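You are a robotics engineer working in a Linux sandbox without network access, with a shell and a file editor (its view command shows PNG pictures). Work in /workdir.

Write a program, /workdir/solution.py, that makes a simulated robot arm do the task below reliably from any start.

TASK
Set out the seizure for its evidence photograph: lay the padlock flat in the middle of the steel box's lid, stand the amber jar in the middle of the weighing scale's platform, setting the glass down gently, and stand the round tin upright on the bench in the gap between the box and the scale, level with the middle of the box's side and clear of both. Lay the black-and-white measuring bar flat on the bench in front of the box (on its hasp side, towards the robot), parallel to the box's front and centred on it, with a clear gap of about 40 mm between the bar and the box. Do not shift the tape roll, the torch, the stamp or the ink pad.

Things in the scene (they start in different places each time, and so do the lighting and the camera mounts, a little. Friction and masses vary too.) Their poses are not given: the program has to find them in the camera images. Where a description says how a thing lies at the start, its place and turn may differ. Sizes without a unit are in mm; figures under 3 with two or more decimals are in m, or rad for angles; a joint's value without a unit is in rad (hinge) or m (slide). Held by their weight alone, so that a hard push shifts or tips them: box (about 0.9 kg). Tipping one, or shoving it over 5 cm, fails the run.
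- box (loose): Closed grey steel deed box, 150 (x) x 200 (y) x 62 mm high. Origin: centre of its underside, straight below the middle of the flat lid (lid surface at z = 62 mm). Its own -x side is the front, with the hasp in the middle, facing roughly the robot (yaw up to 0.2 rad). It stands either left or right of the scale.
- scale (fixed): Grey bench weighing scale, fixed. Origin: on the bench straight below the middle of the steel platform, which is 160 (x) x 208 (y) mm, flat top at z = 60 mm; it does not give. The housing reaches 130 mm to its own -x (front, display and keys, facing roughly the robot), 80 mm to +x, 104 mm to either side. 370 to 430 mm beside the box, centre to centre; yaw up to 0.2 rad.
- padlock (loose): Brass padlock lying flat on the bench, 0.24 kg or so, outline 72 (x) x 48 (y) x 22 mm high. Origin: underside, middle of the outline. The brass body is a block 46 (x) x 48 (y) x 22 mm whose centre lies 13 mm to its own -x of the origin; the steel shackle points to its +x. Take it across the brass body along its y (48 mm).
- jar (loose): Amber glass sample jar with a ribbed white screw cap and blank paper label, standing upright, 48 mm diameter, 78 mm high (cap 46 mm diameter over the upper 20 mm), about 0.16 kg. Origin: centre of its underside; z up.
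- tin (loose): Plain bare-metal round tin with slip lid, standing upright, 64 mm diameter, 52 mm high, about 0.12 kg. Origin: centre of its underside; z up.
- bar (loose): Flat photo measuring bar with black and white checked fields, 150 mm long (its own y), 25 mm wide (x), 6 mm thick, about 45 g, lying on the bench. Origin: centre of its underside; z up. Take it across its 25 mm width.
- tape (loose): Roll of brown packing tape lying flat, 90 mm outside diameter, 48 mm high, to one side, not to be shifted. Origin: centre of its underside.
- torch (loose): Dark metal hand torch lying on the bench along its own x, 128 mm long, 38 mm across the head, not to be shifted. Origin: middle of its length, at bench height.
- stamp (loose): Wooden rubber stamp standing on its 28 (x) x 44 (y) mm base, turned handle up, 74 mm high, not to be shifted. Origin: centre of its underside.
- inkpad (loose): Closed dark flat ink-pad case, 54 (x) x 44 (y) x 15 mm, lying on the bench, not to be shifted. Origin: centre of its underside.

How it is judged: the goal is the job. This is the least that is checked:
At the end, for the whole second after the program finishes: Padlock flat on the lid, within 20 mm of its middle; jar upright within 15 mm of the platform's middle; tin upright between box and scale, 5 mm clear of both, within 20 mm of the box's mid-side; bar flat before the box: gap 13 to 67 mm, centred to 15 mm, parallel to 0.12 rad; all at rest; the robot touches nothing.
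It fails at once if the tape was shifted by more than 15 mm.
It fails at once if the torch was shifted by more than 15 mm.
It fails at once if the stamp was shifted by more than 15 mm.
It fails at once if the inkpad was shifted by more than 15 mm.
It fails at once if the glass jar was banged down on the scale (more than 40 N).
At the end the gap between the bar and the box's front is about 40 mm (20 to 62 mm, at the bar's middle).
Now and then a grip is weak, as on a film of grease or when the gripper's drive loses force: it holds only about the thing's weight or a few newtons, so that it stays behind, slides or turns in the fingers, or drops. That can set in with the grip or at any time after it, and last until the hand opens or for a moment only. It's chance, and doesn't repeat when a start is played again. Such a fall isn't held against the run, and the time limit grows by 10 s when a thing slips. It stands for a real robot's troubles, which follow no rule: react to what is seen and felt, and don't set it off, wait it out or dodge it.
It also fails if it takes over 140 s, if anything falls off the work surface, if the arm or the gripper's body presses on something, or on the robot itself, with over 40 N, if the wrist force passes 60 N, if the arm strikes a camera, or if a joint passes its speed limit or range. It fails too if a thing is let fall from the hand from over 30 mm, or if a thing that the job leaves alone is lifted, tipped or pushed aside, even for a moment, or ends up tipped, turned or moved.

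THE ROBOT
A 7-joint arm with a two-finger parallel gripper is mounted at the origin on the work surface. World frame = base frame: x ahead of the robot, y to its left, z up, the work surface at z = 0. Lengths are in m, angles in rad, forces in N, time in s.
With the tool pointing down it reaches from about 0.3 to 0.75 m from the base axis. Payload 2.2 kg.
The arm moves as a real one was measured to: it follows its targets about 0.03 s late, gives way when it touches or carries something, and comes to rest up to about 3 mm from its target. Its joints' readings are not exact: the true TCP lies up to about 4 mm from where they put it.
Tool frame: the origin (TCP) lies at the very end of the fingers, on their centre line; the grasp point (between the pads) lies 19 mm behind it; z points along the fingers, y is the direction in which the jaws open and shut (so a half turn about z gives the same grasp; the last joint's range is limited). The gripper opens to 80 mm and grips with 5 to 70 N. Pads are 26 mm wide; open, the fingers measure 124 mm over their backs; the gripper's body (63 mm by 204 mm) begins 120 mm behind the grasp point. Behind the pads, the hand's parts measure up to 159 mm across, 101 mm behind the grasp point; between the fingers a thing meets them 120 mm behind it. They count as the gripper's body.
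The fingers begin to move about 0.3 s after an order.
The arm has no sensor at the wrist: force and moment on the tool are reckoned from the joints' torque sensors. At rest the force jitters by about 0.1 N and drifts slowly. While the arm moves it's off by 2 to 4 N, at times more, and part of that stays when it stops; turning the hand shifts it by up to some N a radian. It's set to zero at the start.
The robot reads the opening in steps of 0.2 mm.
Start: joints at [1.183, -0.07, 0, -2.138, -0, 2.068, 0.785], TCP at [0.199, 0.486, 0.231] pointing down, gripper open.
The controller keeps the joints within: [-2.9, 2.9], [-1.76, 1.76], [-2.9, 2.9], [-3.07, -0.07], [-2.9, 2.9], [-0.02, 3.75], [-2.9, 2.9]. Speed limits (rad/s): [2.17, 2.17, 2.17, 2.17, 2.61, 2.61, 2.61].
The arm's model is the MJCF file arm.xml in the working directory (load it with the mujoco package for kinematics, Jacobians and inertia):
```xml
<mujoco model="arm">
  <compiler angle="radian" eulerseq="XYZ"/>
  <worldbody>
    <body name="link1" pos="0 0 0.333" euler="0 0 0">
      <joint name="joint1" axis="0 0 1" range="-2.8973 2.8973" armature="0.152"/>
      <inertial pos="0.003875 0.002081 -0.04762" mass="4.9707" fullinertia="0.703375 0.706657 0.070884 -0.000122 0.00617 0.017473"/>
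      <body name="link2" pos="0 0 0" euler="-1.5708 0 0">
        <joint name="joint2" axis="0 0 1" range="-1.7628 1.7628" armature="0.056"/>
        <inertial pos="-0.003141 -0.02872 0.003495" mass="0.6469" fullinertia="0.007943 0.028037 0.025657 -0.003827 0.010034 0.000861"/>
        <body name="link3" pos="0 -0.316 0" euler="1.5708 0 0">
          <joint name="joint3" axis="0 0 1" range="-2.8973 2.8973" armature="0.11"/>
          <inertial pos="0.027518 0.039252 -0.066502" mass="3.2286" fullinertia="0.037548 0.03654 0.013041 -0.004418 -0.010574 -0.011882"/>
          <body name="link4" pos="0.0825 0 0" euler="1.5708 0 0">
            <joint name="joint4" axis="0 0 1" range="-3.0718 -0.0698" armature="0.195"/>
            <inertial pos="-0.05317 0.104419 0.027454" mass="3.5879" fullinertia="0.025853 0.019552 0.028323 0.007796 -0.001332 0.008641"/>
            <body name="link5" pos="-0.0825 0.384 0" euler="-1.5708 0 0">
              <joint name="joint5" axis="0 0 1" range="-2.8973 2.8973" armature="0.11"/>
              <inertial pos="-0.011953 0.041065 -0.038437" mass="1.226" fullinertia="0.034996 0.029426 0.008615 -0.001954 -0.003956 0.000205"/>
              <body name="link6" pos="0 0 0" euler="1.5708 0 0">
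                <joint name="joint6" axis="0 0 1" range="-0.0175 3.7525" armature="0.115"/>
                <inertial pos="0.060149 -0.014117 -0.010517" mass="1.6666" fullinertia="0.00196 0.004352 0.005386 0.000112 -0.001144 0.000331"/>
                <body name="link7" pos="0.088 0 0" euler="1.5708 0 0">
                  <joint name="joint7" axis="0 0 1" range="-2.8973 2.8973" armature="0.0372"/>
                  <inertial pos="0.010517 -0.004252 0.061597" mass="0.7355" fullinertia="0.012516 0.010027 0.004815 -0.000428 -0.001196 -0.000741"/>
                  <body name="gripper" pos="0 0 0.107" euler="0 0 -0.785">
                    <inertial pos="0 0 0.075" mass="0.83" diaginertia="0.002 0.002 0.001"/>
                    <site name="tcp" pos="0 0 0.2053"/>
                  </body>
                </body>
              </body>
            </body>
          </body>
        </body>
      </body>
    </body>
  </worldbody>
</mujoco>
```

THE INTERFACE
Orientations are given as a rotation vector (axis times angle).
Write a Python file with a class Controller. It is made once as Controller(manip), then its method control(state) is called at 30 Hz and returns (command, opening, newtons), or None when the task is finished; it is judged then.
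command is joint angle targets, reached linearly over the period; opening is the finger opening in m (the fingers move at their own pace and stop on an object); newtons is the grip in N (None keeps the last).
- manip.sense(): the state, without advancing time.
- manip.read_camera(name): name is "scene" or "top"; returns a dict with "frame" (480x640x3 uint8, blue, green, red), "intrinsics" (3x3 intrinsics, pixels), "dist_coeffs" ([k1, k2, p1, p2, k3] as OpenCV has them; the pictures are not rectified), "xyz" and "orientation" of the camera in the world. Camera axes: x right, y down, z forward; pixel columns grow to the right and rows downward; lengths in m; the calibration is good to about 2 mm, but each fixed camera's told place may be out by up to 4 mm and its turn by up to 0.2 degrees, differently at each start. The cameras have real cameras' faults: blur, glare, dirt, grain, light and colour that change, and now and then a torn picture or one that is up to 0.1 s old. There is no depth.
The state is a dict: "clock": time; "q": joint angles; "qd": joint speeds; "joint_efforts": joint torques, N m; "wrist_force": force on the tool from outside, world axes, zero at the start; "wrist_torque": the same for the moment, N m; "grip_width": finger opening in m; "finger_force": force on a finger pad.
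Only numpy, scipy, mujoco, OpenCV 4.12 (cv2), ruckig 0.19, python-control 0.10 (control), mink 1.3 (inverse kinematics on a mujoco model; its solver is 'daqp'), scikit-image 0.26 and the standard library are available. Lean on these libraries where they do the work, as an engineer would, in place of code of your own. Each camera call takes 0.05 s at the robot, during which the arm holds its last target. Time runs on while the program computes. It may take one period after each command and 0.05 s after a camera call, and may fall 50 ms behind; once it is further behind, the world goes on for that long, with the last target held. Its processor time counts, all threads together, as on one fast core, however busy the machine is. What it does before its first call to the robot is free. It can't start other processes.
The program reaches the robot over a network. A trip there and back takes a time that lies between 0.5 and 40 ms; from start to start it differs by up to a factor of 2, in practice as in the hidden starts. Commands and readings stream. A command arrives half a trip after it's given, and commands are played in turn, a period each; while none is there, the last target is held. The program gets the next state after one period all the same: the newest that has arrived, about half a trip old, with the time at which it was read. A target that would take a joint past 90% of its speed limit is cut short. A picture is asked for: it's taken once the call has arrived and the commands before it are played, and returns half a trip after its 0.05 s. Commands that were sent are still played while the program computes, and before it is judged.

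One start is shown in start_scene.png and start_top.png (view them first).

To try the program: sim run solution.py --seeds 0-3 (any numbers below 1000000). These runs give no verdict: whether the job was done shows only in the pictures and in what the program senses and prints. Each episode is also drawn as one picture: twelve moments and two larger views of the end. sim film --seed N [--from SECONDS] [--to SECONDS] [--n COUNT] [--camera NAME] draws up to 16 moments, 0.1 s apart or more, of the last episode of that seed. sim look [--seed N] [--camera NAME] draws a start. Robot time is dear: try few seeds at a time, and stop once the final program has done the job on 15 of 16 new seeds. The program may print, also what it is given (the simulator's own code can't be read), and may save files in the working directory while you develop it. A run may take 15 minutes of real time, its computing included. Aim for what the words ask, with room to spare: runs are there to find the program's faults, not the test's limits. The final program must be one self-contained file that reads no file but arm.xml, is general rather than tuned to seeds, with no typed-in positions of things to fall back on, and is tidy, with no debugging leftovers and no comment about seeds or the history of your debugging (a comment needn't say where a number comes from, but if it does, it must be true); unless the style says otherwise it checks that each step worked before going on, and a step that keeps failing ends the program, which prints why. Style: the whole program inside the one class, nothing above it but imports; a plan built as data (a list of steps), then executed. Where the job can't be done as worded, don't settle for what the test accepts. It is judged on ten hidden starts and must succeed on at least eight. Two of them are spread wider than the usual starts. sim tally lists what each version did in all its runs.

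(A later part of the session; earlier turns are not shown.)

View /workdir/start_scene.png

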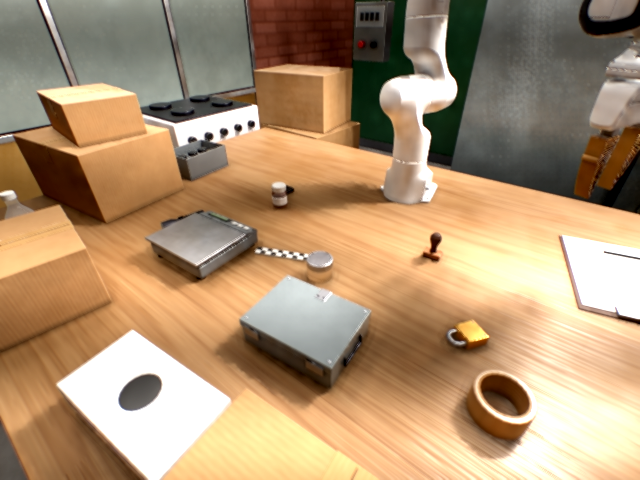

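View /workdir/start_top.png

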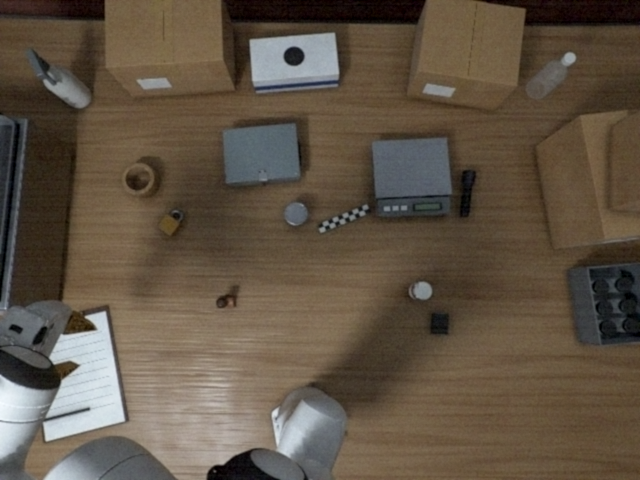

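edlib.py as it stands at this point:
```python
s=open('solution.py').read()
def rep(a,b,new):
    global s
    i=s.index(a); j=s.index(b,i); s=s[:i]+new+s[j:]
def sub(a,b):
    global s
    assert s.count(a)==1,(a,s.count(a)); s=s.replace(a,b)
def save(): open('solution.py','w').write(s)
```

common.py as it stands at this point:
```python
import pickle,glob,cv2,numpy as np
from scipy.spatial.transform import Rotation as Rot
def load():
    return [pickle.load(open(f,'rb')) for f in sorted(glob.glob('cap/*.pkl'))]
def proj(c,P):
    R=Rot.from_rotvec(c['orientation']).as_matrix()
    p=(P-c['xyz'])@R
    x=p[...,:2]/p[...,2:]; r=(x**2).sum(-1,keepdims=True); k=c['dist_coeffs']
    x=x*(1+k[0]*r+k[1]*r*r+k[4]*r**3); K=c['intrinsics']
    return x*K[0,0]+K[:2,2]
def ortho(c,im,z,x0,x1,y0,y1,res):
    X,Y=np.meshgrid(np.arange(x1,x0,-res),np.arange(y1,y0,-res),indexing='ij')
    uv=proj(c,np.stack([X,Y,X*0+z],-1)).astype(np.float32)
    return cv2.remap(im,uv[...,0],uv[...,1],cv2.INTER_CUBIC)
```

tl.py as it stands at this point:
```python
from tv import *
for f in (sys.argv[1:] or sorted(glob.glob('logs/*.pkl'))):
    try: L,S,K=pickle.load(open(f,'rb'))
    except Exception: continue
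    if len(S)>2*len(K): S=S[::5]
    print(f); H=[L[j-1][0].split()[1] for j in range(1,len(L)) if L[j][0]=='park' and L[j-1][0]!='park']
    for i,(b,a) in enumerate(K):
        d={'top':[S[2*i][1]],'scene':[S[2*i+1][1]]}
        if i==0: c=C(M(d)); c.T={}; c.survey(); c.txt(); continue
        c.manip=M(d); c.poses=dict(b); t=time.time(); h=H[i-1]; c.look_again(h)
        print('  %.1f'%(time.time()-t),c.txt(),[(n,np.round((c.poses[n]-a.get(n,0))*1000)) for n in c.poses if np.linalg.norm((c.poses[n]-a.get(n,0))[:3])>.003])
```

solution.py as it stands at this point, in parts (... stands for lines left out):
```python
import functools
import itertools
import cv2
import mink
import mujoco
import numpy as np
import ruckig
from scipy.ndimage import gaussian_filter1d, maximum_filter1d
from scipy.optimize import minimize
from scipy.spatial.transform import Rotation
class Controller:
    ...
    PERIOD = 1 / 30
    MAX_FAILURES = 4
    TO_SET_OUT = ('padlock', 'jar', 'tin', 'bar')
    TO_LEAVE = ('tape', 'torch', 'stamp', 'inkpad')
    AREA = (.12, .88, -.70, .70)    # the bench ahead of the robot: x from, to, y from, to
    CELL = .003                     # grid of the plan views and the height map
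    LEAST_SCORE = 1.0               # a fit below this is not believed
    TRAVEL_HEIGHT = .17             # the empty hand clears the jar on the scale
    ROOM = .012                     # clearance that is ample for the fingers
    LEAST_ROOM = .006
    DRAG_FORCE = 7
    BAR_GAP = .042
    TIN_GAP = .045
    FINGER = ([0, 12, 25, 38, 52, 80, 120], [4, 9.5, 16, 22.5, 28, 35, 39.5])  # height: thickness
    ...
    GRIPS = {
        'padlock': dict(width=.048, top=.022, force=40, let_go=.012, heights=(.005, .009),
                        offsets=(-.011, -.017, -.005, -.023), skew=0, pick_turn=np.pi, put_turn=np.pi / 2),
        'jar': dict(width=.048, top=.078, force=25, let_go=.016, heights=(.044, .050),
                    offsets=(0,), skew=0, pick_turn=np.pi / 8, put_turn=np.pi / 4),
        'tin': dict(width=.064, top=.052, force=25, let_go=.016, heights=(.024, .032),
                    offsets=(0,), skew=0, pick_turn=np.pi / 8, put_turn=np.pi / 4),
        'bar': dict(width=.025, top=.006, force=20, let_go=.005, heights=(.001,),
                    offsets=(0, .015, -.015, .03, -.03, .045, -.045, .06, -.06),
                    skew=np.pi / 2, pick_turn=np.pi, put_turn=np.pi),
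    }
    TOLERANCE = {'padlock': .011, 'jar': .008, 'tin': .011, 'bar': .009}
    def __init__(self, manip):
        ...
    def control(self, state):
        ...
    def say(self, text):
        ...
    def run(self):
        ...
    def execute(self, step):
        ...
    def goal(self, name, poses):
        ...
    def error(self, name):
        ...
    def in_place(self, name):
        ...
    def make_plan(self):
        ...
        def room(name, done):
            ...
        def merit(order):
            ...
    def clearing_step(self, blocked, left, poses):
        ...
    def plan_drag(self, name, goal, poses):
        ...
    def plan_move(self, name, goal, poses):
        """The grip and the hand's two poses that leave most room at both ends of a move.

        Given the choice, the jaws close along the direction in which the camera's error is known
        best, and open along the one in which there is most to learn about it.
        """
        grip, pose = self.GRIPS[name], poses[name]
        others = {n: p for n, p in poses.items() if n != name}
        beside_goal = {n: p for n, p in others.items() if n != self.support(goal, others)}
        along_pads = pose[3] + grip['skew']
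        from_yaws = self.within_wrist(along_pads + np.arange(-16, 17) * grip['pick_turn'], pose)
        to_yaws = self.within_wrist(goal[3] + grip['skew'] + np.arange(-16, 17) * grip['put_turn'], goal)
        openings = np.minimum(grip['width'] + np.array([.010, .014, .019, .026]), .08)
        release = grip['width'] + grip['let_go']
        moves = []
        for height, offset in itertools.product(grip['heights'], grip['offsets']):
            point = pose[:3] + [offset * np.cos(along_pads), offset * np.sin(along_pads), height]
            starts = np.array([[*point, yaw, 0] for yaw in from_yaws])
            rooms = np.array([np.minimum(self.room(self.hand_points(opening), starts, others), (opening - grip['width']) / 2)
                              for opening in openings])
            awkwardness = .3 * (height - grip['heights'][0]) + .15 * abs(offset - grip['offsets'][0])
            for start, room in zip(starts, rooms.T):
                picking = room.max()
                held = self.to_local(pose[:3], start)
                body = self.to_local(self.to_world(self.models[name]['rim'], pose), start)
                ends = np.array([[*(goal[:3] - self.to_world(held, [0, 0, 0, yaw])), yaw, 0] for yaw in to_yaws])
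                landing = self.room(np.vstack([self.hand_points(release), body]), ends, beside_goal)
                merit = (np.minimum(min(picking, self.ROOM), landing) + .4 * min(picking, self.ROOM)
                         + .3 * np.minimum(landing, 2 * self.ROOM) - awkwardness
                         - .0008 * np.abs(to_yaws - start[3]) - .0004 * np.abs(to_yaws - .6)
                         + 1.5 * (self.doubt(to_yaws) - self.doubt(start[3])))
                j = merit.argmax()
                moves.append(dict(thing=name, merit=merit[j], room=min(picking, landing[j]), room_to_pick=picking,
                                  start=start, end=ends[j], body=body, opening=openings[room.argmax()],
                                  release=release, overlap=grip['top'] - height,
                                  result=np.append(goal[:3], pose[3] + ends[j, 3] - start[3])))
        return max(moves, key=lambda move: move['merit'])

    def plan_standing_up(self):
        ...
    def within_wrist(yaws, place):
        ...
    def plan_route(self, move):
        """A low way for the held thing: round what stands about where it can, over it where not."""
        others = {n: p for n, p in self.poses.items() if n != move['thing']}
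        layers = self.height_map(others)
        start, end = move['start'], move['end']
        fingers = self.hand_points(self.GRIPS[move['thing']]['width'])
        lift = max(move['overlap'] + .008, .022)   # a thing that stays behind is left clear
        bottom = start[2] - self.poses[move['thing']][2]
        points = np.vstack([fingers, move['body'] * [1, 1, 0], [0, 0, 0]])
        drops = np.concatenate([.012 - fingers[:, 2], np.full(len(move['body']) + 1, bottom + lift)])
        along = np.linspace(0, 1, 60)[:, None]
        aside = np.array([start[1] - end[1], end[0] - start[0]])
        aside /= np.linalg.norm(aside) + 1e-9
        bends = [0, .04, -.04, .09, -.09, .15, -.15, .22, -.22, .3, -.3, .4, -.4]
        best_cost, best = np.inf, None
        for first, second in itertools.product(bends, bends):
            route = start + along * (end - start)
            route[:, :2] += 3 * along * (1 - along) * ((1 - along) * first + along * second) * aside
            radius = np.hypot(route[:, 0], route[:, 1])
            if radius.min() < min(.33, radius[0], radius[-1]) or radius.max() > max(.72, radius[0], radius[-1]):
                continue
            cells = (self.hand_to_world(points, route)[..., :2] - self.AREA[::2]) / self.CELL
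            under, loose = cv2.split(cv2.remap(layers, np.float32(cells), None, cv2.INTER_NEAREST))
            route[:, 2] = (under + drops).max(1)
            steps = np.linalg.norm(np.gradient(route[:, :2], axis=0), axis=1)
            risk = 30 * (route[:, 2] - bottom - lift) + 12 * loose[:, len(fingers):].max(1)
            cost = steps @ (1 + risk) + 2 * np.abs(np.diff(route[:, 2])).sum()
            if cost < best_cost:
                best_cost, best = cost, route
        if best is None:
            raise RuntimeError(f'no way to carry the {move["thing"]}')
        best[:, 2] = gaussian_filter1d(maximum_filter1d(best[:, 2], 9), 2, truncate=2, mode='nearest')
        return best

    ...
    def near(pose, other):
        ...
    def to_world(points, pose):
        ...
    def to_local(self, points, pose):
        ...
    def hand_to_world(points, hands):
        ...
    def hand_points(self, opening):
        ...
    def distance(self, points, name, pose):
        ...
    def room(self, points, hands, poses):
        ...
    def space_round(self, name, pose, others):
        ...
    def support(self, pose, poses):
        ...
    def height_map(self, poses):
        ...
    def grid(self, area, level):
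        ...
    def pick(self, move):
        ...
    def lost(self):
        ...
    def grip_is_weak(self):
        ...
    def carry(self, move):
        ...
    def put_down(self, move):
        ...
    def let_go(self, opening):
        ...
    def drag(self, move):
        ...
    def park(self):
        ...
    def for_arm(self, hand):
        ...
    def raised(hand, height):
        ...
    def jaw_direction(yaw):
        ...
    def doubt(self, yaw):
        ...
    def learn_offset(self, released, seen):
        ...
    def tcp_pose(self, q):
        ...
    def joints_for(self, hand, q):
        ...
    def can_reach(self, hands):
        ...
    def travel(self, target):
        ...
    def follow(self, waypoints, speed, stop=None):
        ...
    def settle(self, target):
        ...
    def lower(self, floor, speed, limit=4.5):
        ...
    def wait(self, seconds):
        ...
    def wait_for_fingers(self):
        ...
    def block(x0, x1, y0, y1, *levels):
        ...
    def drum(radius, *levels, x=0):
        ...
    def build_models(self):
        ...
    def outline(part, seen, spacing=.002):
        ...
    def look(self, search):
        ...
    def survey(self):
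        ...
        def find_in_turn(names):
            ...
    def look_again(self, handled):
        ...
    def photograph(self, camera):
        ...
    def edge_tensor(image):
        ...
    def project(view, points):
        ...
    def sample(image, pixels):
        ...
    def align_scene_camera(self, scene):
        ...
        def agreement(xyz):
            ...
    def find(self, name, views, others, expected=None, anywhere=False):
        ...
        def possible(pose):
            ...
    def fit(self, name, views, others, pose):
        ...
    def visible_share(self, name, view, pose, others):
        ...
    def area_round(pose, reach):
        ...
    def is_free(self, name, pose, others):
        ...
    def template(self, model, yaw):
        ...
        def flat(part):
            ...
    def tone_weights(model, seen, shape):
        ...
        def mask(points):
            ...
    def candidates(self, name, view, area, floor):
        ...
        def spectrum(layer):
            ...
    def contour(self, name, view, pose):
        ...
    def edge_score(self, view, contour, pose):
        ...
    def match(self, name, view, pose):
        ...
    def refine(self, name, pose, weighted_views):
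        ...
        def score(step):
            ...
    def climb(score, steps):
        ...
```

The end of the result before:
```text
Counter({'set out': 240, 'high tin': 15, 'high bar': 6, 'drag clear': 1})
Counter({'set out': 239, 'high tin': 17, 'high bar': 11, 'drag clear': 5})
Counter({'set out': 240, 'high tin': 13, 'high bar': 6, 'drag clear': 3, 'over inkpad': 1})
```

```bash
cd /workdir; python - <<'E'
import pickle,numpy as np,solution,time
c=solution.Controller(None)
for i,P in enumerate(pickle.load(open('poses.pkl','rb'))[:12]):
    P=dict(P); t,b=c.goal('tin',P),c.goal('bar',P); P['tin']=b+[-.02,.01,0,0]; P['bar']=t+[-.02,0,0,1.5]
    if min(c.space_round(n,P[n],{k:v for k,v in P.items() if k!=n}) for n in ('tin','bar'))<0: continue
    c.poses=P; t=time.time(); print(i,[(s['action'],s['thing']) for s in c.make_plan()],round(time.time()-t,1))
E
cat solution.py devtail.py > dev.py; sim run dev.py --seeds 40-43 | grep -v drawn
```

```text
0 [('set out', 'padlock'), ('set out', 'jar'), ('set out', 'tin'), ('set out', 'bar')] 0.8
1 [('set out', 'padlock'), ('set out', 'jar'), ('set out', 'tin'), ('set out', 'bar')] 0.7
5 [('set out', 'jar'), ('set out', 'padlock'), ('set out', 'tin'), ('set out', 'bar')] 0.6
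6 [('set out', 'padlock'), ('set out', 'jar'), ('set out', 'tin'), ('set out', 'bar')] 0.7
7 [('set out', 'padlock'), ('set out', 'jar'), ('set out', 'tin'), ('set out', 'bar')] 0.6
8 [('set out', 'padlock'), ('set out', 'jar'), ('set out', 'tin'), ('set out', 'bar')] 0.6
9 [('set out', 'jar'), ('set out', 'padlock'), ('set out', 'tin'), ('set out', 'bar')] 0.6
11 [('set out', 'padlock'), ('set out', 'jar'), ('set out', 'tin'), ('set out', 'bar')] 0.4
seed 40: ran (75.68 s, 3.93 s of it while the program computed)
  peaks (forces smoothed over 0.04 s; joint_speed as a share of its limit): {'wrist_N': 6.29, 'joint_speed': 0.68}
  printed:
    scores {'scale': 2.3, 'box': 1.9, 'tin': 2.2, 'jar': 2.9, 'padlock': 1.9, 'bar': 2.7, 'torch': 1.9, 'inkpad': 1.8, 'tape': 1.5, 'stamp': 2.0}
       0.0 s  plan: set out jar, set out padlock, set out tin, drag clear bar, set out bar
           jar err [-2.1 -0.2  0. ] 0.061 off [ 0.5 -0.6] box [0.2 1.2]  w45.3 f25 fmin25 w45.3 dz-0.0 F5.6 |  jar 2.47/0.33 lyin 0.54/0.53
      18.8 s  set out jar: done
           padlock err [ 2.4 -2.9  0. ] -0.012 off [1.5 0.9] box [0.2 1.1]  w45.6 f40 fmin40 w45.6 dz0.2 F8.4 |  padl 2.03/1.54
      34.5 s  set out padlock: done
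           tin err [-6.4  3.6  0. ] 0.925 off [5.  0.9] box [0. 0.]  w61.8 f25 fmin25 w61.8 dz0.1 F7.3 |  tin 2.40/0.65
      48.6 s  set out tin: done
           bar err [ 21.6 214.1   0. ] 0.938 off [5.  0.9] box [0. 0.]  |  bar 2.84/2.04
      58.6 s  drag clear bar: done
           bar err [-1.9 -0.7  0. ] -0.014 off [5.2 0.9] box [ 0.3 -0. ]  w22.6 f20 fmin20 w22.6 dz0.7 F8.9 |  bar 2.57/1.73
      73.4 s  set out bar: done
      73.4 s  everything is set out; seen off its place by: padlock 3 mm, jar 2 mm, tin 8 mm, bar 2 mm
    tag 1799220053476810234
seed 41: ran (61.96 s, 3.76 s of it while the program computed)
  peaks (forces smoothed over 0.04 s; joint_speed as a share of its limit): {'wrist_N': 5.03, 'joint_speed': 0.67}
  printed:
    scores {'scale': 2.0, 'box': 1.8, 'tin': 1.8, 'jar': 2.8, 'padlock': 1.8, 'bar': 3.1, 'torch': 2.3, 'inkpad': 1.8, 'tape': 1.6, 'stamp': 1.7}
       0.0 s  plan: set out padlock, set out jar, set out tin, set out bar
           padlock err [ 0.4 -0.1  0. ] 0.002 off [-0.1  0.5] box [0.5 0.1]  w46.0 f40 fmin40 w46.0 dz0.9 F6.0 |  padl 2.07/1.50
      15.2 s  set out padlock: done
           jar err [-3.3  2.6  0. ] 0.924 off [2.2 0.7] box [0.5 0.1]  w45.3 f25 fmin25 w45.3 dz0.0 F3.8 |  jar 2.12/0.55 lyin 0.47/0.34
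      30.3 s  set out jar: done
           tin err [-1.7 -2.3  0. ] -0.001 off [2.5 0.8] box [0.4 0. ]  w61.8 f25 fmin25 w61.8 dz-0.3 F4.6 |  tin 2.23/0.47
      47.4 s  set out tin: done
           bar err [-1.4  0.5  0. ] -0.007 off [2.6 0.8] box [0.8 0. ]  w22.6 f20 fmin20 w22.6 dz1.3 F5.2 |  bar 2.79/1.95
      59.5 s  set out bar: done
      59.5 s  everything is set out; seen off its place by: padlock 0 mm, jar 4 mm, tin 3 mm, bar 2 mm
    tag 1799220053484797813
seed 42: ran (61.51 s, 3.46 s of it while the program computed)
  peaks (forces smoothed over 0.04 s; joint_speed as a share of its limit): {'wrist_N': 5.5, 'joint_speed': 0.67}
  printed:
    scores {'scale': 2.4, 'box': 1.9, 'tin': 2.0, 'jar': 2.6, 'padlock': 1.8, 'bar': 3.1, 'torch': 2.0, 'inkpad': 1.9, 'tape': 1.4, 'stamp': 2.1}
       0.0 s  plan: set out jar, set out padlock, set out tin, set out bar
           jar err [ 2.8 -3.7  0. ] -0.0 off [-2.8  2.2] box [-0.1  0.2]  w45.3 f25 fmin25 w45.3 dz0.2 F4.1 |  jar 2.01/0.57 lyin 0.64/0.49
      17.3 s  set out jar: done
           padlock err [-1.5 -1.6  0. ] -0.006 off [-2.5  3. ] box [-0.1  0.2]  w45.8 f40 fmin40 w45.8 dz0.2 F5.6 |  padl 1.89/1.46
      30.0 s  set out padlock: done
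           tin err [-2.2 -0.   0. ] -0.076 off [-1.6  3.2] box [-0.1  0.2]  w61.8 f25 fmin25 w61.8 dz-0.3 F5.9 |  tin 2.46/0.48
      46.0 s  set out tin: done
           bar err [-3.3 -1.9  0. ] -0.003 off [-0.6  3.4] box [0.8 0.3]  w22.6 f20 fmin20 w22.6 dz0.9 F13.8 |  bar 2.75/1.93
      59.2 s  set out bar: done
      59.2 s  everything is set out; seen off its place by: padlock 3 mm, jar 5 mm, tin 2 mm, bar 4 mm
    tag 1799220053581460987
seed 43: ran (61.18 s, 3.49 s of it while the program computed)
  peaks (forces smoothed over 0.04 s; joint_speed as a share of its limit): {'wrist_N': 6.82, 'joint_speed': 0.68}
  printed:
    scores {'scale': 3.1, 'box': 2.2, 'tin': 2.1, 'jar': 3.0, 'padlock': 2.1, 'bar': 2.2, 'torch': 2.3, 'inkpad': 1.6, 'tape': 1.9, 'stamp': 2.1}
       0.0 s  plan: set out padlock, set out jar, set out tin, set out bar
           padlock err [-4.3  1.3  0. ] 1.0 off [3.2 0.4] box [-0.4 -0.2]  w45.8 f40 fmin40 w45.8 dz-0.1 F3.6 |  padl 2.13/1.34
      14.7 s  set out padlock: done
           jar err [-2.   1.8  0. ] -0.707 off [ 3.8 -1.3] box [-0.5 -0.2]  w45.3 f25 fmin25 w45.3 dz0.5 F6.3 |  jar 2.91/0.54 lyin 0.45/0.43
      30.1 s  set out jar: done
           tin err [-1.7  1.6  0. ] -0.135 off [ 4.  -1.2] box [-0.5 -0.2]  w61.8 f25 fmin25 w61.8 dz-0.2 F7.9 |  tin 2.57/1.13
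      44.6 s  set out tin: done
           bar err [-2.3 -0.9  0. ] -0.004 off [ 4.  -1.2] box [ 0.8 -0.1]  w22.6 f20 fmin20 w22.6 dz1.0 F11.4 |  bar 3.00/2.11
      59.1 s  set out bar: done
      59.1 s  everything is set out; seen off its place by: padlock 6 mm, jar 3 mm, tin 3 mm, bar 2 mm
    tag 1799220053504089988
4 run
```

```bash
cd /workdir; python - <<'E'
from edlib import *
sub("                body = self.to_local(self.to_world(self.models[name]['rim'], pose), start)\n","                body = self.to_local(footprint, start)\n")
sub("        release = grip['width'] + grip['let_go']\n","        release = grip['width'] + grip['let_go']\n        footprint = self.to_world(self.models[name]['rim'] * [1, 1, 0], pose)\n")
sub("move['body'] * [1, 1, 0], [0, 0, 0]]","move['body'], [0, 0, 0]]")
save()
E
python - <<'E'
import pickle,numpy as np,solution,time
c=solution.Controller(None)
for i,P in enumerate(pickle.load(open('poses.pkl','rb'))[:12]):
    P=dict(P); t,b=c.goal('tin',P),c.goal('bar',P); P['tin']=b+[-.02,.01,0,0]; P['bar']=t+[-.02,0,0,1.5]
    if min(c.space_round(n,P[n],{k:v for k,v in P.items() if k!=n}) for n in ('tin','bar'))<0: continue
    c.poses=P; t=time.time(); print(i,[s['action']+' '+s['thing'] for s in c.make_plan()],round(time.time()-t,1))
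E
cat > moved.py <<'E'
from common import *
import sys
for f in sorted(glob.glob('logs/*.pkl'))[int(sys.argv[1]):]:
    L,S,K=pickle.load(open(f,'rb')); P=K[0][1]; T=[s[1] for s in S if s[0]=='top']; out=''
    def shift(a,b,p,w):
        A,B=[ortho(c,c['frame'].astype(np.float32).mean(2),p[2],p[0]-w[0],p[0]+w[0],p[1]-w[1],p[1]+w[1],.001) for c in (a,b)]
        A,B=[x-cv2.GaussianBlur(x,(0,0),6) for x in (A,B)]
        try: return np.round(-cv2.findTransformECC(A,B,np.eye(2,3,dtype=np.float32),cv2.MOTION_TRANSLATION)[1][::-1,2],1)
        except Exception: return 'x'
    out+=' box(last step) %s'%shift(T[-2],T[-1],P['box']+[.025,0,.062,0],(.08,.12))
    for n,z,w in (('tape',.048,.05),('torch',.02,.04),('stamp',.06,.02),('inkpad',.015,.035)): out+=' %s %s'%(n,shift(T[0],T[-1],P[n]+[0,0,z,0],(w,w)))
    ff=max([l[11] for l in L if l[0]=='park' and l[12]>0][-100:])
    print(f[-10:-4],out,'pad force on retreat %.1f'%ff)
E
python moved.py 4; export OMP_NUM_THREADS=1; python ts.py 100 160 >a.txt & python ts.py 160 220 > b.txt & python ts.py 220 280 ; wait; cat a.txt b.txt
```

```text
0 ['set out padlock', 'set out jar', 'set aside bar', 'set out tin', 'set out bar'] 0.8
1 ['set out padlock', 'set out jar', 'set aside bar', 'set out tin', 'set out bar'] 0.9
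5 ['set out jar', 'set out padlock', 'set aside bar', 'set out tin', 'set out bar'] 0.8
6 ['set out padlock', 'set out jar', 'set aside bar', 'set out tin', 'set out bar'] 1.0
7 ['set out padlock', 'set out jar', 'set aside bar', 'set out tin', 'drag clear bar', 'set out bar'] 0.9
8 ['set out padlock', 'set out jar', 'set aside bar', 'set out tin', 'set out bar'] 0.8
9 ['set out jar', 'set out padlock', 'set aside bar', 'set out tin', 'set out bar'] 1.0
11 ['set out padlock', 'set out jar', 'set aside bar', 'set out tin', 'set out bar'] 0.9
406842  box(last step) [-0.  0.] tape [ 0.2 -0.1] torch [ 0.2 -0.1] stamp [ 0.2 -0. ] inkpad [ 0.2 -0.2] pad force on retreat 0.0
225287  box(last step) [-0.  0.] tape [-0. -0.] torch [-0.  0.] stamp [0. 0.] inkpad [-0.1  0. ] pad force on retreat 0.0
703084  box(last step) [ 0. -0.] tape [-0. -0.] torch [ 0. -0.] stamp [-0.  0.] inkpad [ 0.1 -0.3] pad force on retreat 0.2
180496  box(last step) [-0.  0.] tape [0. 0.] torch [ 0.1 -0. ] stamp [-0.1 -0. ] inkpad [-0. -0.] pad force on retreat 0.0
675729  box(last step) [-0.  0.] tape [0. 0.] torch [ 0. -0.] stamp [0. 0.] inkpad [0. 0.] pad force on retreat 0.1
370705  box(last step) [0. 0.] tape [-0.  0.] torch [-0.  0.] stamp [0. 0.] inkpad [-0. -0.] pad force on retreat 0.0
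506170  box(last step) [ 0. -0.] tape [-0. -0.] torch [ 0. -0.] stamp [ 0. -0.] inkpad [0. 0.] pad force on retreat 0.0
330360  box(last step) [0. 0.] tape [-0.   0.1] torch [ 0.1 -0. ] stamp [-0.1 -0.1] inkpad [-0.  -0.2] pad force on retreat 0.0
967925  box(last step) [ 0. -0.] tape [-0.  0.] torch [ 0. -0.] stamp [-0. -0.] inkpad [-0.  0.] pad force on retreat 0.1
810234  box(last step) [-0.  0.] tape [-0. -0.] torch [0. 0.] stamp [ 0. -0.] inkpad [ 0.  -0.1] pad force on retreat 0.0
797813  box(last step) [0. 0.] tape [-0.  0.] torch [-0.  0.] stamp [0. 0.] inkpad [-0. -0.] pad force on retreat 0.2
089988  box(last step) [0. 0.] tape [ 0. -0.] torch [ 0. -0.] stamp [ 0.1 -0. ] inkpad [-0.  0.] pad force on retreat 0.0
460987  box(last step) [-0. -0.] tape [-0.  0.] torch [-0. -0.] stamp [-0. -0.] inkpad [0. 0.] pad force on retreat 0.1
Counter({'set out': 240, 'high tin': 15, 'high bar': 6, 'drag clear': 1})
Counter({'set out': 239, 'high tin': 16, 'high bar': 10, 'drag clear': 5})
Counter({'set out': 240, 'high tin': 13, 'high bar': 6, 'drag clear': 3, 'over inkpad': 1})
```

```bash
cd /workdir; cat > testtail.py <<'E'

Dev = Controller
class Controller(Dev):
    once=set()
    def control(s,st):
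        st=dict(st)
        if s.phase=='carry padlock' and 'w' not in s.once:
            s.n=getattr(s,'n',0)+1
            if s.n>42: st['finger_force']=10
        if s.phase=='park' and getattr(s,'n',0)>42: s.once.add('w')
        r=super().control(st)
        if r and s.phase=='put tin' and s.hand[2]<.042 and getattr(s,'k',0)<14:
            s.k=getattr(s,'k',0)+1; return r[0],.07,r[2]
        return r
    def put_down(s,m):
        if m['thing']=='jar': m['end'][2]-=.012
        return (yield from super().put_down(m))
E
cat solution.py devtail.py testtail.py > test.py; sim run test.py --seeds 44 | grep -v drawn; sed -n 1,330p solution.py
```

```text
seed 44: ran (72.35 s, 4.38 s of it while the program computed)
  peaks (forces smoothed over 0.04 s; joint_speed as a share of its limit): {'wrist_N': 14.16, 'joint_speed': 0.66}
  printed:
    scores {'scale': 2.4, 'box': 1.7, 'tin': 2.1, 'jar': 2.5, 'padlock': 2.0, 'bar': 2.8, 'torch': 1.7, 'inkpad': 1.9, 'tape': 1.7, 'stamp': 1.8}
       0.0 s  plan: set out padlock, set out jar, set out tin, set out bar
           padlock err [-203.6  173.6  -62. ] -0.136 off [0. 0.] box [-0.3 -0.3]  w45.8 f40 fmin10 w45.8 |  padl 1.98/1.42
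      12.3 s  set out padlock: the grip was weak
      12.3 s  plan: set out padlock, set out jar, set out tin, set out bar
           padlock err [-2.2  0.2  0. ] -0.006 off [ 0.1 -0.4] box [-0.2 -0.3]  w45.8 f40 fmin40 w45.1 dz-0.1 F2.7 |  padl 1.87/0.67
      25.1 s  set out padlock: done
           jar err [0.5 0.2 0. ] 0.053 off [-1.2 -0.6] box [-0.3 -0.3]  w44.4 f25 fmin25 w44.4 dz0.0 F15.4 |  jar 2.30/0.75 lyin 0.64/0.60
      41.6 s  set out jar: done
           tin err [-0.8  0.2  0. ] 0.0 off [-1.4 -0.6] box [-0.3 -0.3]  w61.4 f25 fmin25 w61.4 dz1.6 F4.7 |  tin 2.19/0.62
      57.5 s  set out tin: done
           bar err [-2.2  0.5  0. ] 0.002 off [-1.3 -0.6] box [ 0.4 -0.3]  w21.1 f20 fmin20 w21.1 dz0.7 F7.6 |  bar 2.88/2.00
      70.2 s  set out bar: done
      70.2 s  everything is set out; seen off its place by: padlock 3 mm, jar 1 mm, tin 1 mm, bar 2 mm
    tag 1799220281306421976
1 run
import functools
import itertools

import cv2
import mink
import mujoco
import numpy as np
import ruckig
from scipy.ndimage import gaussian_filter1d, maximum_filter1d
from scipy.optimize import minimize
from scipy.spatial.transform import Rotation


class Controller:
    """Sets out padlock, jar, tin and measuring bar for the evidence photograph.

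    Everything is found by fitting shape models to the two cameras' pictures. From that a plan
    is made, a list of steps. Each step is carried out and then checked by camera; if it did not
    work, the rest is planned anew from what is seen.

    A thing's pose is (x, y, z, yaw). The hand's pose is (x, y, z, yaw, pitch) of the TCP, with
    pitch 0 pointing down. Units are m, rad, N and s, but shapes are written in mm.
    """

    PERIOD = 1 / 30
    MAX_FAILURES = 4
    TO_SET_OUT = ('padlock', 'jar', 'tin', 'bar')
    TO_LEAVE = ('tape', 'torch', 'stamp', 'inkpad')

    AREA = (.12, .88, -.70, .70)    # the bench ahead of the robot: x from, to, y from, to
    CELL = .003                     # grid of the plan views and the height map
    LEAST_SCORE = 1.0               # a fit below this is not believed

    TRAVEL_HEIGHT = .17             # the empty hand clears the jar on the scale
    ROOM = .012                     # clearance that is ample for the fingers
    LEAST_ROOM = .006
    DRAG_FORCE = 7
    BAR_GAP = .042
    TIN_GAP = .045
    FINGER = ([0, 12, 25, 38, 52, 80, 120], [4, 9.5, 16, 22.5, 28, 35, 39.5])  # height: thickness

    # width: across the jaws; top: height of the gripped part; let_go: extra opening to release it;
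    # heights: of the fingertips; offsets: of the grip from the thing's origin, along the pads, the
    # best first; skew: the hand's yaw against the thing's; turns: steps in which it may differ.
    GRIPS = {
        'padlock': dict(width=.048, top=.022, force=40, let_go=.012, heights=(.005, .009),
                        offsets=(-.011, -.017, -.005, -.023), skew=0, pick_turn=np.pi, put_turn=np.pi / 2),
        'jar': dict(width=.048, top=.078, force=25, let_go=.016, heights=(.044, .050),
                    offsets=(0,), skew=0, pick_turn=np.pi / 8, put_turn=np.pi / 4),
        'tin': dict(width=.064, top=.052, force=25, let_go=.016, heights=(.024, .032),
                    offsets=(0,), skew=0, pick_turn=np.pi / 8, put_turn=np.pi / 4),
        'bar': dict(width=.025, top=.006, force=20, let_go=.005, heights=(.001,),
                    offsets=(0, .015, -.015, .03, -.03, .045, -.045, .06, -.06),
                    skew=np.pi / 2, pick_turn=np.pi, put_turn=np.pi),
    }
    TOLERANCE = {'padlock': .011, 'jar': .008, 'tin': .011, 'bar': .009}

    def __init__(self, manip):
        self.manip = manip
        self.models = self.build_models()
        self.templates = {name: [(yaw, self.template(model, yaw)) for yaw in np.radians(model['yaws'])]
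                          for name, model in self.models.items()}
        self.arm = mujoco.MjModel.from_xml_path('arm.xml')
        self.arm.joint('joint4').range[1] = -.55   # keeps the elbow short of straight
        self.kinematics = mink.Configuration(self.arm)
        self.reach_task = mink.FrameTask('tcp', 'site', 1., .06, lm_damping=1e-2)
        self.elbow_task = mink.PostureTask(self.arm, [0, 0, .02, 0, 0, 0, 0])
        self.elbow_task.set_target(np.zeros(7))
        self.limits = [mink.ConfigurationLimit(self.arm, min_distance_from_limits=.05)]

        self.poses, self.scores = {}, {}
        self.scene_xyz = None                     # the scene camera's place, aligned to the top camera
        self.offset = np.zeros(2)                 # from the top camera's x, y to the arm's
        self.offset_cov = np.eye(2) * .0035 ** 2
        self.opening, self.force = .08, 20
        self.state = self.q = self.hand = self.parked = self.held_width = None
        self.program = self.run()

    def control(self, state):
        self.state = state
        try:
            next(self.program)
        except StopIteration:
            return None
        except RuntimeError as reason:
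            self.say(f'giving up: {reason}')
            return None
        return self.q, self.opening, self.force

    def say(self, text):
        print(f'{self.state["clock"]:6.1f} s  {text}')

    # ------------------------------------------------------------------ the job

    def run(self):
        self.q = np.array(self.state['q'])
        self.hand = self.parked = self.tcp_pose(self.q)
        yield from self.look(self.survey)
        failures = dict.fromkeys(self.TO_SET_OUT, 0)
        while plan := self.make_plan():
            self.say('plan: ' + ', '.join(f'{step["action"]} {step["thing"]}' for step in plan))
            for step in plan:
                fault = yield from self.execute(step)
                self.say(f'{step["action"]} {step["thing"]}: {fault or "done"}')
                if fault:
                    failures[step['thing']] += 1
                    if failures[step['thing']] >= self.MAX_FAILURES:
                        raise RuntimeError(f'the {step["thing"]} keeps failing, last: {fault}')
                    break
        errors = (f'{name} {np.linalg.norm(self.error(name)[:2]) * 1000:.0f} mm' for name in self.TO_SET_OUT)
        self.say('everything is set out; seen off its place by: ' + ', '.join(errors))

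    def execute(self, step):
        """Moves one thing, parks and looks at the result. Returns what went wrong, if anything."""
        name, action = step['thing'], step['action']
        if action == 'drag clear':
            move = self.plan_drag(name, step['goal'], self.poses)
        elif action == 'stand up':
            move = self.plan_standing_up()
        else:
            move = self.plan_move(name, step.get('goal', self.goal(name, self.poses)), self.poses)
            move['route'] = self.plan_route(move)
        if move['room'] < 0:
            return 'there is no room for the fingers'
        if action == 'drag clear':
            fault = yield from self.drag(move)
        else:
            fault = (yield from self.pick(move)) or (yield from self.carry(move)) or (yield from self.put_down(move))
        if not fault:
            self.poses[name] = move['result']
        yield from self.park()
        yield from self.look(lambda: self.look_again(name))
        if 'lying jar' in self.poses:
            return fault or 'the jar has fallen over'
        if 'released' in move:
            self.learn_offset(move['released'], self.poses[name])
        arrived = self.in_place(name) if action == 'set out' else self.near(self.poses[name], move['result'])
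        return fault or (None if arrived else 'it is not where it should be')

    # ------------------------------------------------------------------ planning

    def goal(self, name, poses):
        box, scale = poses['box'], poses['scale']
        if name == 'jar':
            return scale + [0, 0, .060, 0]
        if name == 'padlock':
            return box + [0, 0, .062, 0]
        if name == 'bar':
            local = [-(.075 + self.BAR_GAP + .0125), 0, 0]
        else:
            across = self.to_local(scale[:3], box)[1]
            middle = (abs(across) - .104 + .100) / 2
            local = [0, np.sign(across) * min(middle, .100 + self.TIN_GAP + .032), 0]
        return np.append(self.to_world(np.array(local), box), box[3])

    def error(self, name):
        return self.poses[name] - self.goal(name, self.poses)

    def in_place(self, name):
        error = self.error(name)
        askew = name == 'bar' and abs(np.sin(error[3])) > .06
        return np.linalg.norm(error[:3]) < self.TOLERANCE[name] and not askew

    def make_plan(self):
        """The steps still to do, in the order that leaves the fingers most room."""
        if 'lying jar' in self.poses:
            return [dict(action='stand up', thing='jar')]
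        left = [name for name in self.TO_SET_OUT if not self.in_place(name)]

        @functools.cache
        def room(name, done):
            poses = {**self.poses, **{other: self.goal(other, self.poses) for other in done}}
            return self.plan_move(name, self.goal(name, poses), poses)['room']

        def merit(order):
            # The first grip needs most room, as the camera's error is still unknown then.
            rooms = np.array([room(name, frozenset(order[:i])) for i, name in enumerate(order)])
            return round(np.minimum(rooms, 1.25 * self.LEAST_ROOM).sum() + .3 * np.minimum(rooms[:1], self.ROOM).sum(), 4)

        order = max(itertools.permutations(left), key=merit)
        poses, plan = dict(self.poses), []
        for i, name in enumerate(order):
            move = self.plan_move(name, self.goal(name, poses), poses)
            if move['room'] < self.LEAST_ROOM and (step := self.clearing_step(move, order[i:], poses)):
                plan.append(step)
                poses[step['thing']] = step['goal']
            elif move['room'] < 0 and not plan:
                raise RuntimeError(f'there is no room to set out the {name}')
            plan.append(dict(action='set out', thing=name))
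            poses[name] = self.goal(name, poses)
        return plan

    def clearing_step(self, blocked, left, poses):
        """A short shift of one of the things left that makes room for a blocked move, if there is one."""
        for length, name in itertools.product((.03, .06, .1, .15), left):
            pose, others = poses[name], {n: p for n, p in poses.items() if n != name}
            dragged = name == blocked['thing']
            if dragged and (name not in ('padlock', 'bar') or blocked['room_to_pick'] >= self.LEAST_ROOM):
                continue
            goals = [pose * [1, 1, 0, 1] + [length * np.cos(a), length * np.sin(a), 0, 0] for a in np.arange(12) * np.pi / 6]
            spaces = [self.space_round(name, goal, others) for goal in goals]
            for i in np.argsort(spaces)[::-1][:6]:
                goal, after = goals[i], {**others, name: goals[i]}
                if (spaces[i] > .025 and .35 < np.hypot(*goal[:2]) < .7
                        and (self.plan_drag if dragged else self.plan_move)(name, goal, poses)['room'] >= self.LEAST_ROOM
                        and self.plan_move(blocked['thing'], blocked['result'], after)['room'] >= self.LEAST_ROOM):
                    return dict(action='drag clear' if dragged else 'set aside', thing=name, goal=goal)
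        return None

    def plan_drag(self, name, goal, poses):
        """The closed fingers' poses on top of a flat thing at both ends of a drag."""
        pose, grip = poses[name], self.GRIPS[name]
        others = {n: p for n, p in poses.items() if n != name}
        frame = pose + [0, 0, 0, grip['skew']]
        yaws = self.within_wrist(pose[3] + np.arange(-4, 5) * np.pi / 2, pose)
        starts = np.array([[*self.to_world(np.array([offset, 0, grip['top']]), frame), yaw, 0]
                           for offset in grip['offsets'] for yaw in yaws])
        shift = np.append(goal[:2] - pose[:2], [0, 0, 0])
        shares = np.linspace(0, 1, 7)
        rooms = np.min([self.room(self.hand_points(0), starts + share * shift, others) for share in shares], axis=0)
        spaces = [self.space_round(name, pose + share * (goal - pose), others) for share in shares]
        way_is_free = min(spaces[1:]) > min(spaces[0], self.ROOM) and goal[2] == pose[2]
        best = np.minimum(rooms, self.ROOM).argmax()
        return dict(start=starts[best], end=starts[best] + shift, result=goal,
                    room=rooms[best] if way_is_free else -np.inf)

    def plan_move(self, name, goal, poses):
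        """The grip and the hand's two poses that leave most room at both ends of a move.

        Given the choice, the jaws close along the direction in which the camera's error is known
        best, and open along the one in which there is most to learn about it.
        """
        grip, pose = self.GRIPS[name], poses[name]
        others = {n: p for n, p in poses.items() if n != name}
        beside_goal = {n: p for n, p in others.items() if n != self.support(goal, others)}
        along_pads = pose[3] + grip['skew']
        from_yaws = self.within_wrist(along_pads + np.arange(-16, 17) * grip['pick_turn'], pose)
        to_yaws = self.within_wrist(goal[3] + grip['skew'] + np.arange(-16, 17) * grip['put_turn'], goal)
        openings = np.minimum(grip['width'] + np.array([.010, .014, .019, .026]), .08)
        release = grip['width'] + grip['let_go']
        footprint = self.to_world(self.models[name]['rim'] * [1, 1, 0], pose)
        moves = []
        for height, offset in itertools.product(grip['heights'], grip['offsets']):
            point = pose[:3] + [offset * np.cos(along_pads), offset * np.sin(along_pads), height]
            starts = np.array([[*point, yaw, 0] for yaw in from_yaws])
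            rooms = np.array([np.minimum(self.room(self.hand_points(opening), starts, others), (opening - grip['width']) / 2)
                              for opening in openings])
            awkwardness = .3 * (height - grip['heights'][0]) + .15 * abs(offset - grip['offsets'][0])
            for start, room in zip(starts, rooms.T):
                picking = room.max()
                held = self.to_local(pose[:3], start)
                body = self.to_local(footprint, start)
                ends = np.array([[*(goal[:3] - self.to_world(held, [0, 0, 0, yaw])), yaw, 0] for yaw in to_yaws])
                landing = self.room(np.vstack([self.hand_points(release), body]), ends, beside_goal)
                merit = (np.minimum(min(picking, self.ROOM), landing) + .4 * min(picking, self.ROOM)
                         + .3 * np.minimum(landing, 2 * self.ROOM) - awkwardness
                         - .0008 * np.abs(to_yaws - start[3]) - .0004 * np.abs(to_yaws - .6)
                         + 1.5 * (self.doubt(to_yaws) - self.doubt(start[3])))
                j = merit.argmax()
                moves.append(dict(thing=name, merit=merit[j], room=min(picking, landing[j]), room_to_pick=picking,
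                                  start=start, end=ends[j], body=body, opening=openings[room.argmax()],
                                  release=release, overlap=grip['top'] - height,
                                  result=np.append(goal[:3], pose[3] + ends[j, 3] - start[3])))
        return max(moves, key=lambda move: move['merit'])

    def plan_standing_up(self):
        """Takes the lying jar with the hand leaning towards its cap and swings it a quarter turn."""
        pose = self.poses['lying jar']
        others = {n: p for n, p in self.poses.items() if n != 'lying jar'}
        axis, lift = pose[:3] + [0, 0, .024], .045
        spots = [pose * [1, 1, 1, 0] + [length * np.cos(a), length * np.sin(a), 0, 0]
                 for length in (.02, .07) for a in np.arange(8) * np.pi / 4]
        spots = [spot for spot in spots if self.is_free('jar', spot, others)]
        beside = {n: p for n, p in others.items() if n != self.support(pose, others)}
        moves = []
        for halves, lean, turn, spot in itertools.product(range(-2, 3), (.8, .55), np.arange(-2, 3) * np.pi / 4, spots):
            side, yaw = (-1) ** halves, pose[3] + halves * np.pi
            if len(self.within_wrist(np.array([yaw, yaw + turn]), pose)) < 2:
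                continue
            start = np.array([*axis, yaw, side * lean])
            end = np.array([*spot[:3] + [0, 0, .039], yaw + turn, side * (lean - np.pi / 2)])
            for hand in (start, end):
                hand[:3] = self.hand_to_world(np.array([[0, 0, -.010]]), hand[None])[0, 0]
            route = np.linspace(self.raised(start, lift), self.raised(end, lift - .015), 6)
            room = self.room(self.hand_points(.068), np.vstack([start, route, end]), beside).min()
            space = self.space_round('jar', spot, beside)
            moves.append(dict(thing='jar', room=room, start=start, end=end, route=route, opening=.068, release=.068,
                              overlap=.03, result=spot, merit=min(room, self.ROOM) + .2 * min(space, .06) - .002 * abs(turn)))
        for move in sorted(moves, key=lambda move: -move['merit'])[:60]:
            if self.can_reach([self.raised(move['start'], .15), move['start'], *move['route'], move['end']]):
                return move
        raise RuntimeError('the fallen jar cannot be reached with a leaning hand')

    @staticmethod
    def within_wrist(yaws, place):
        """Those of the hand's yaws that keep the last joint well inside its range at a place."""
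        return yaws[np.abs(yaws - np.arctan2(place[1], place[0]) - .6) < 2.3]

    def plan_route(self, move):
        """A low way for the held thing: round what stands about where it can, over it where not."""
        others = {n: p for n, p in self.poses.items() if n != move['thing']}
        layers = self.height_map(others)
        start, end = move['start'], move['end']
        fingers = self.hand_points(self.GRIPS[move['thing']]['width'])
        lift = max(move['overlap'] + .008, .022)   # a thing that stays behind is left clear
        bottom = start[2] - self.poses[move['thing']][2]
        points = np.vstack([fingers, move['body'], [0, 0, 0]])
        drops = np.concatenate([.012 - fingers[:, 2], np.full(len(move['body']) + 1, bottom + lift)])
        along = np.linspace(0, 1, 60)[:, None]
        aside = np.array([start[1] - end[1], end[0] - start[0]])
        aside /= np.linalg.norm(aside) + 1e-9
        bends = [0, .04, -.04, .09, -.09, .15, -.15, .22, -.22, .3, -.3, .4, -.4]
        best_cost, best = np.inf, None
        for first, second in itertools.product(bends, bends):
            route = start + along * (end - start)
            route[:, :2] += 3 * along * (1 - along) * ((1 - along) * first + along * second) * aside
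            radius = np.hypot(route[:, 0], route[:, 1])
            if radius.min() < min(.33, radius[0], radius[-1]) or radius.max() > max(.72, radius[0], radius[-1]):
                continue
            cells = (self.hand_to_world(points, route)[..., :2] - self.AREA[::2]) / self.CELL
            under, loose = cv2.split(cv2.remap(layers, np.float32(cells), None, cv2.INTER_NEAREST))
            route[:, 2] = (under + drops).max(1)
            steps = np.linalg.norm(np.gradient(route[:, :2], axis=0), axis=1)
            risk = 30 * (route[:, 2] - bottom - lift) + 12 * loose[:, len(fingers):].max(1)
            cost = steps @ (1 + risk) + 2 * np.abs(np.diff(route[:, 2])).sum()
            if cost < best_cost:
                best_cost, best = cost, route
        if best is None:
            raise RuntimeError(f'no way to carry the {move["thing"]}')
        best[:, 2] = gaussian_filter1d(maximum_filter1d(best[:, 2], 9), 2, truncate=2, mode='nearest')
```

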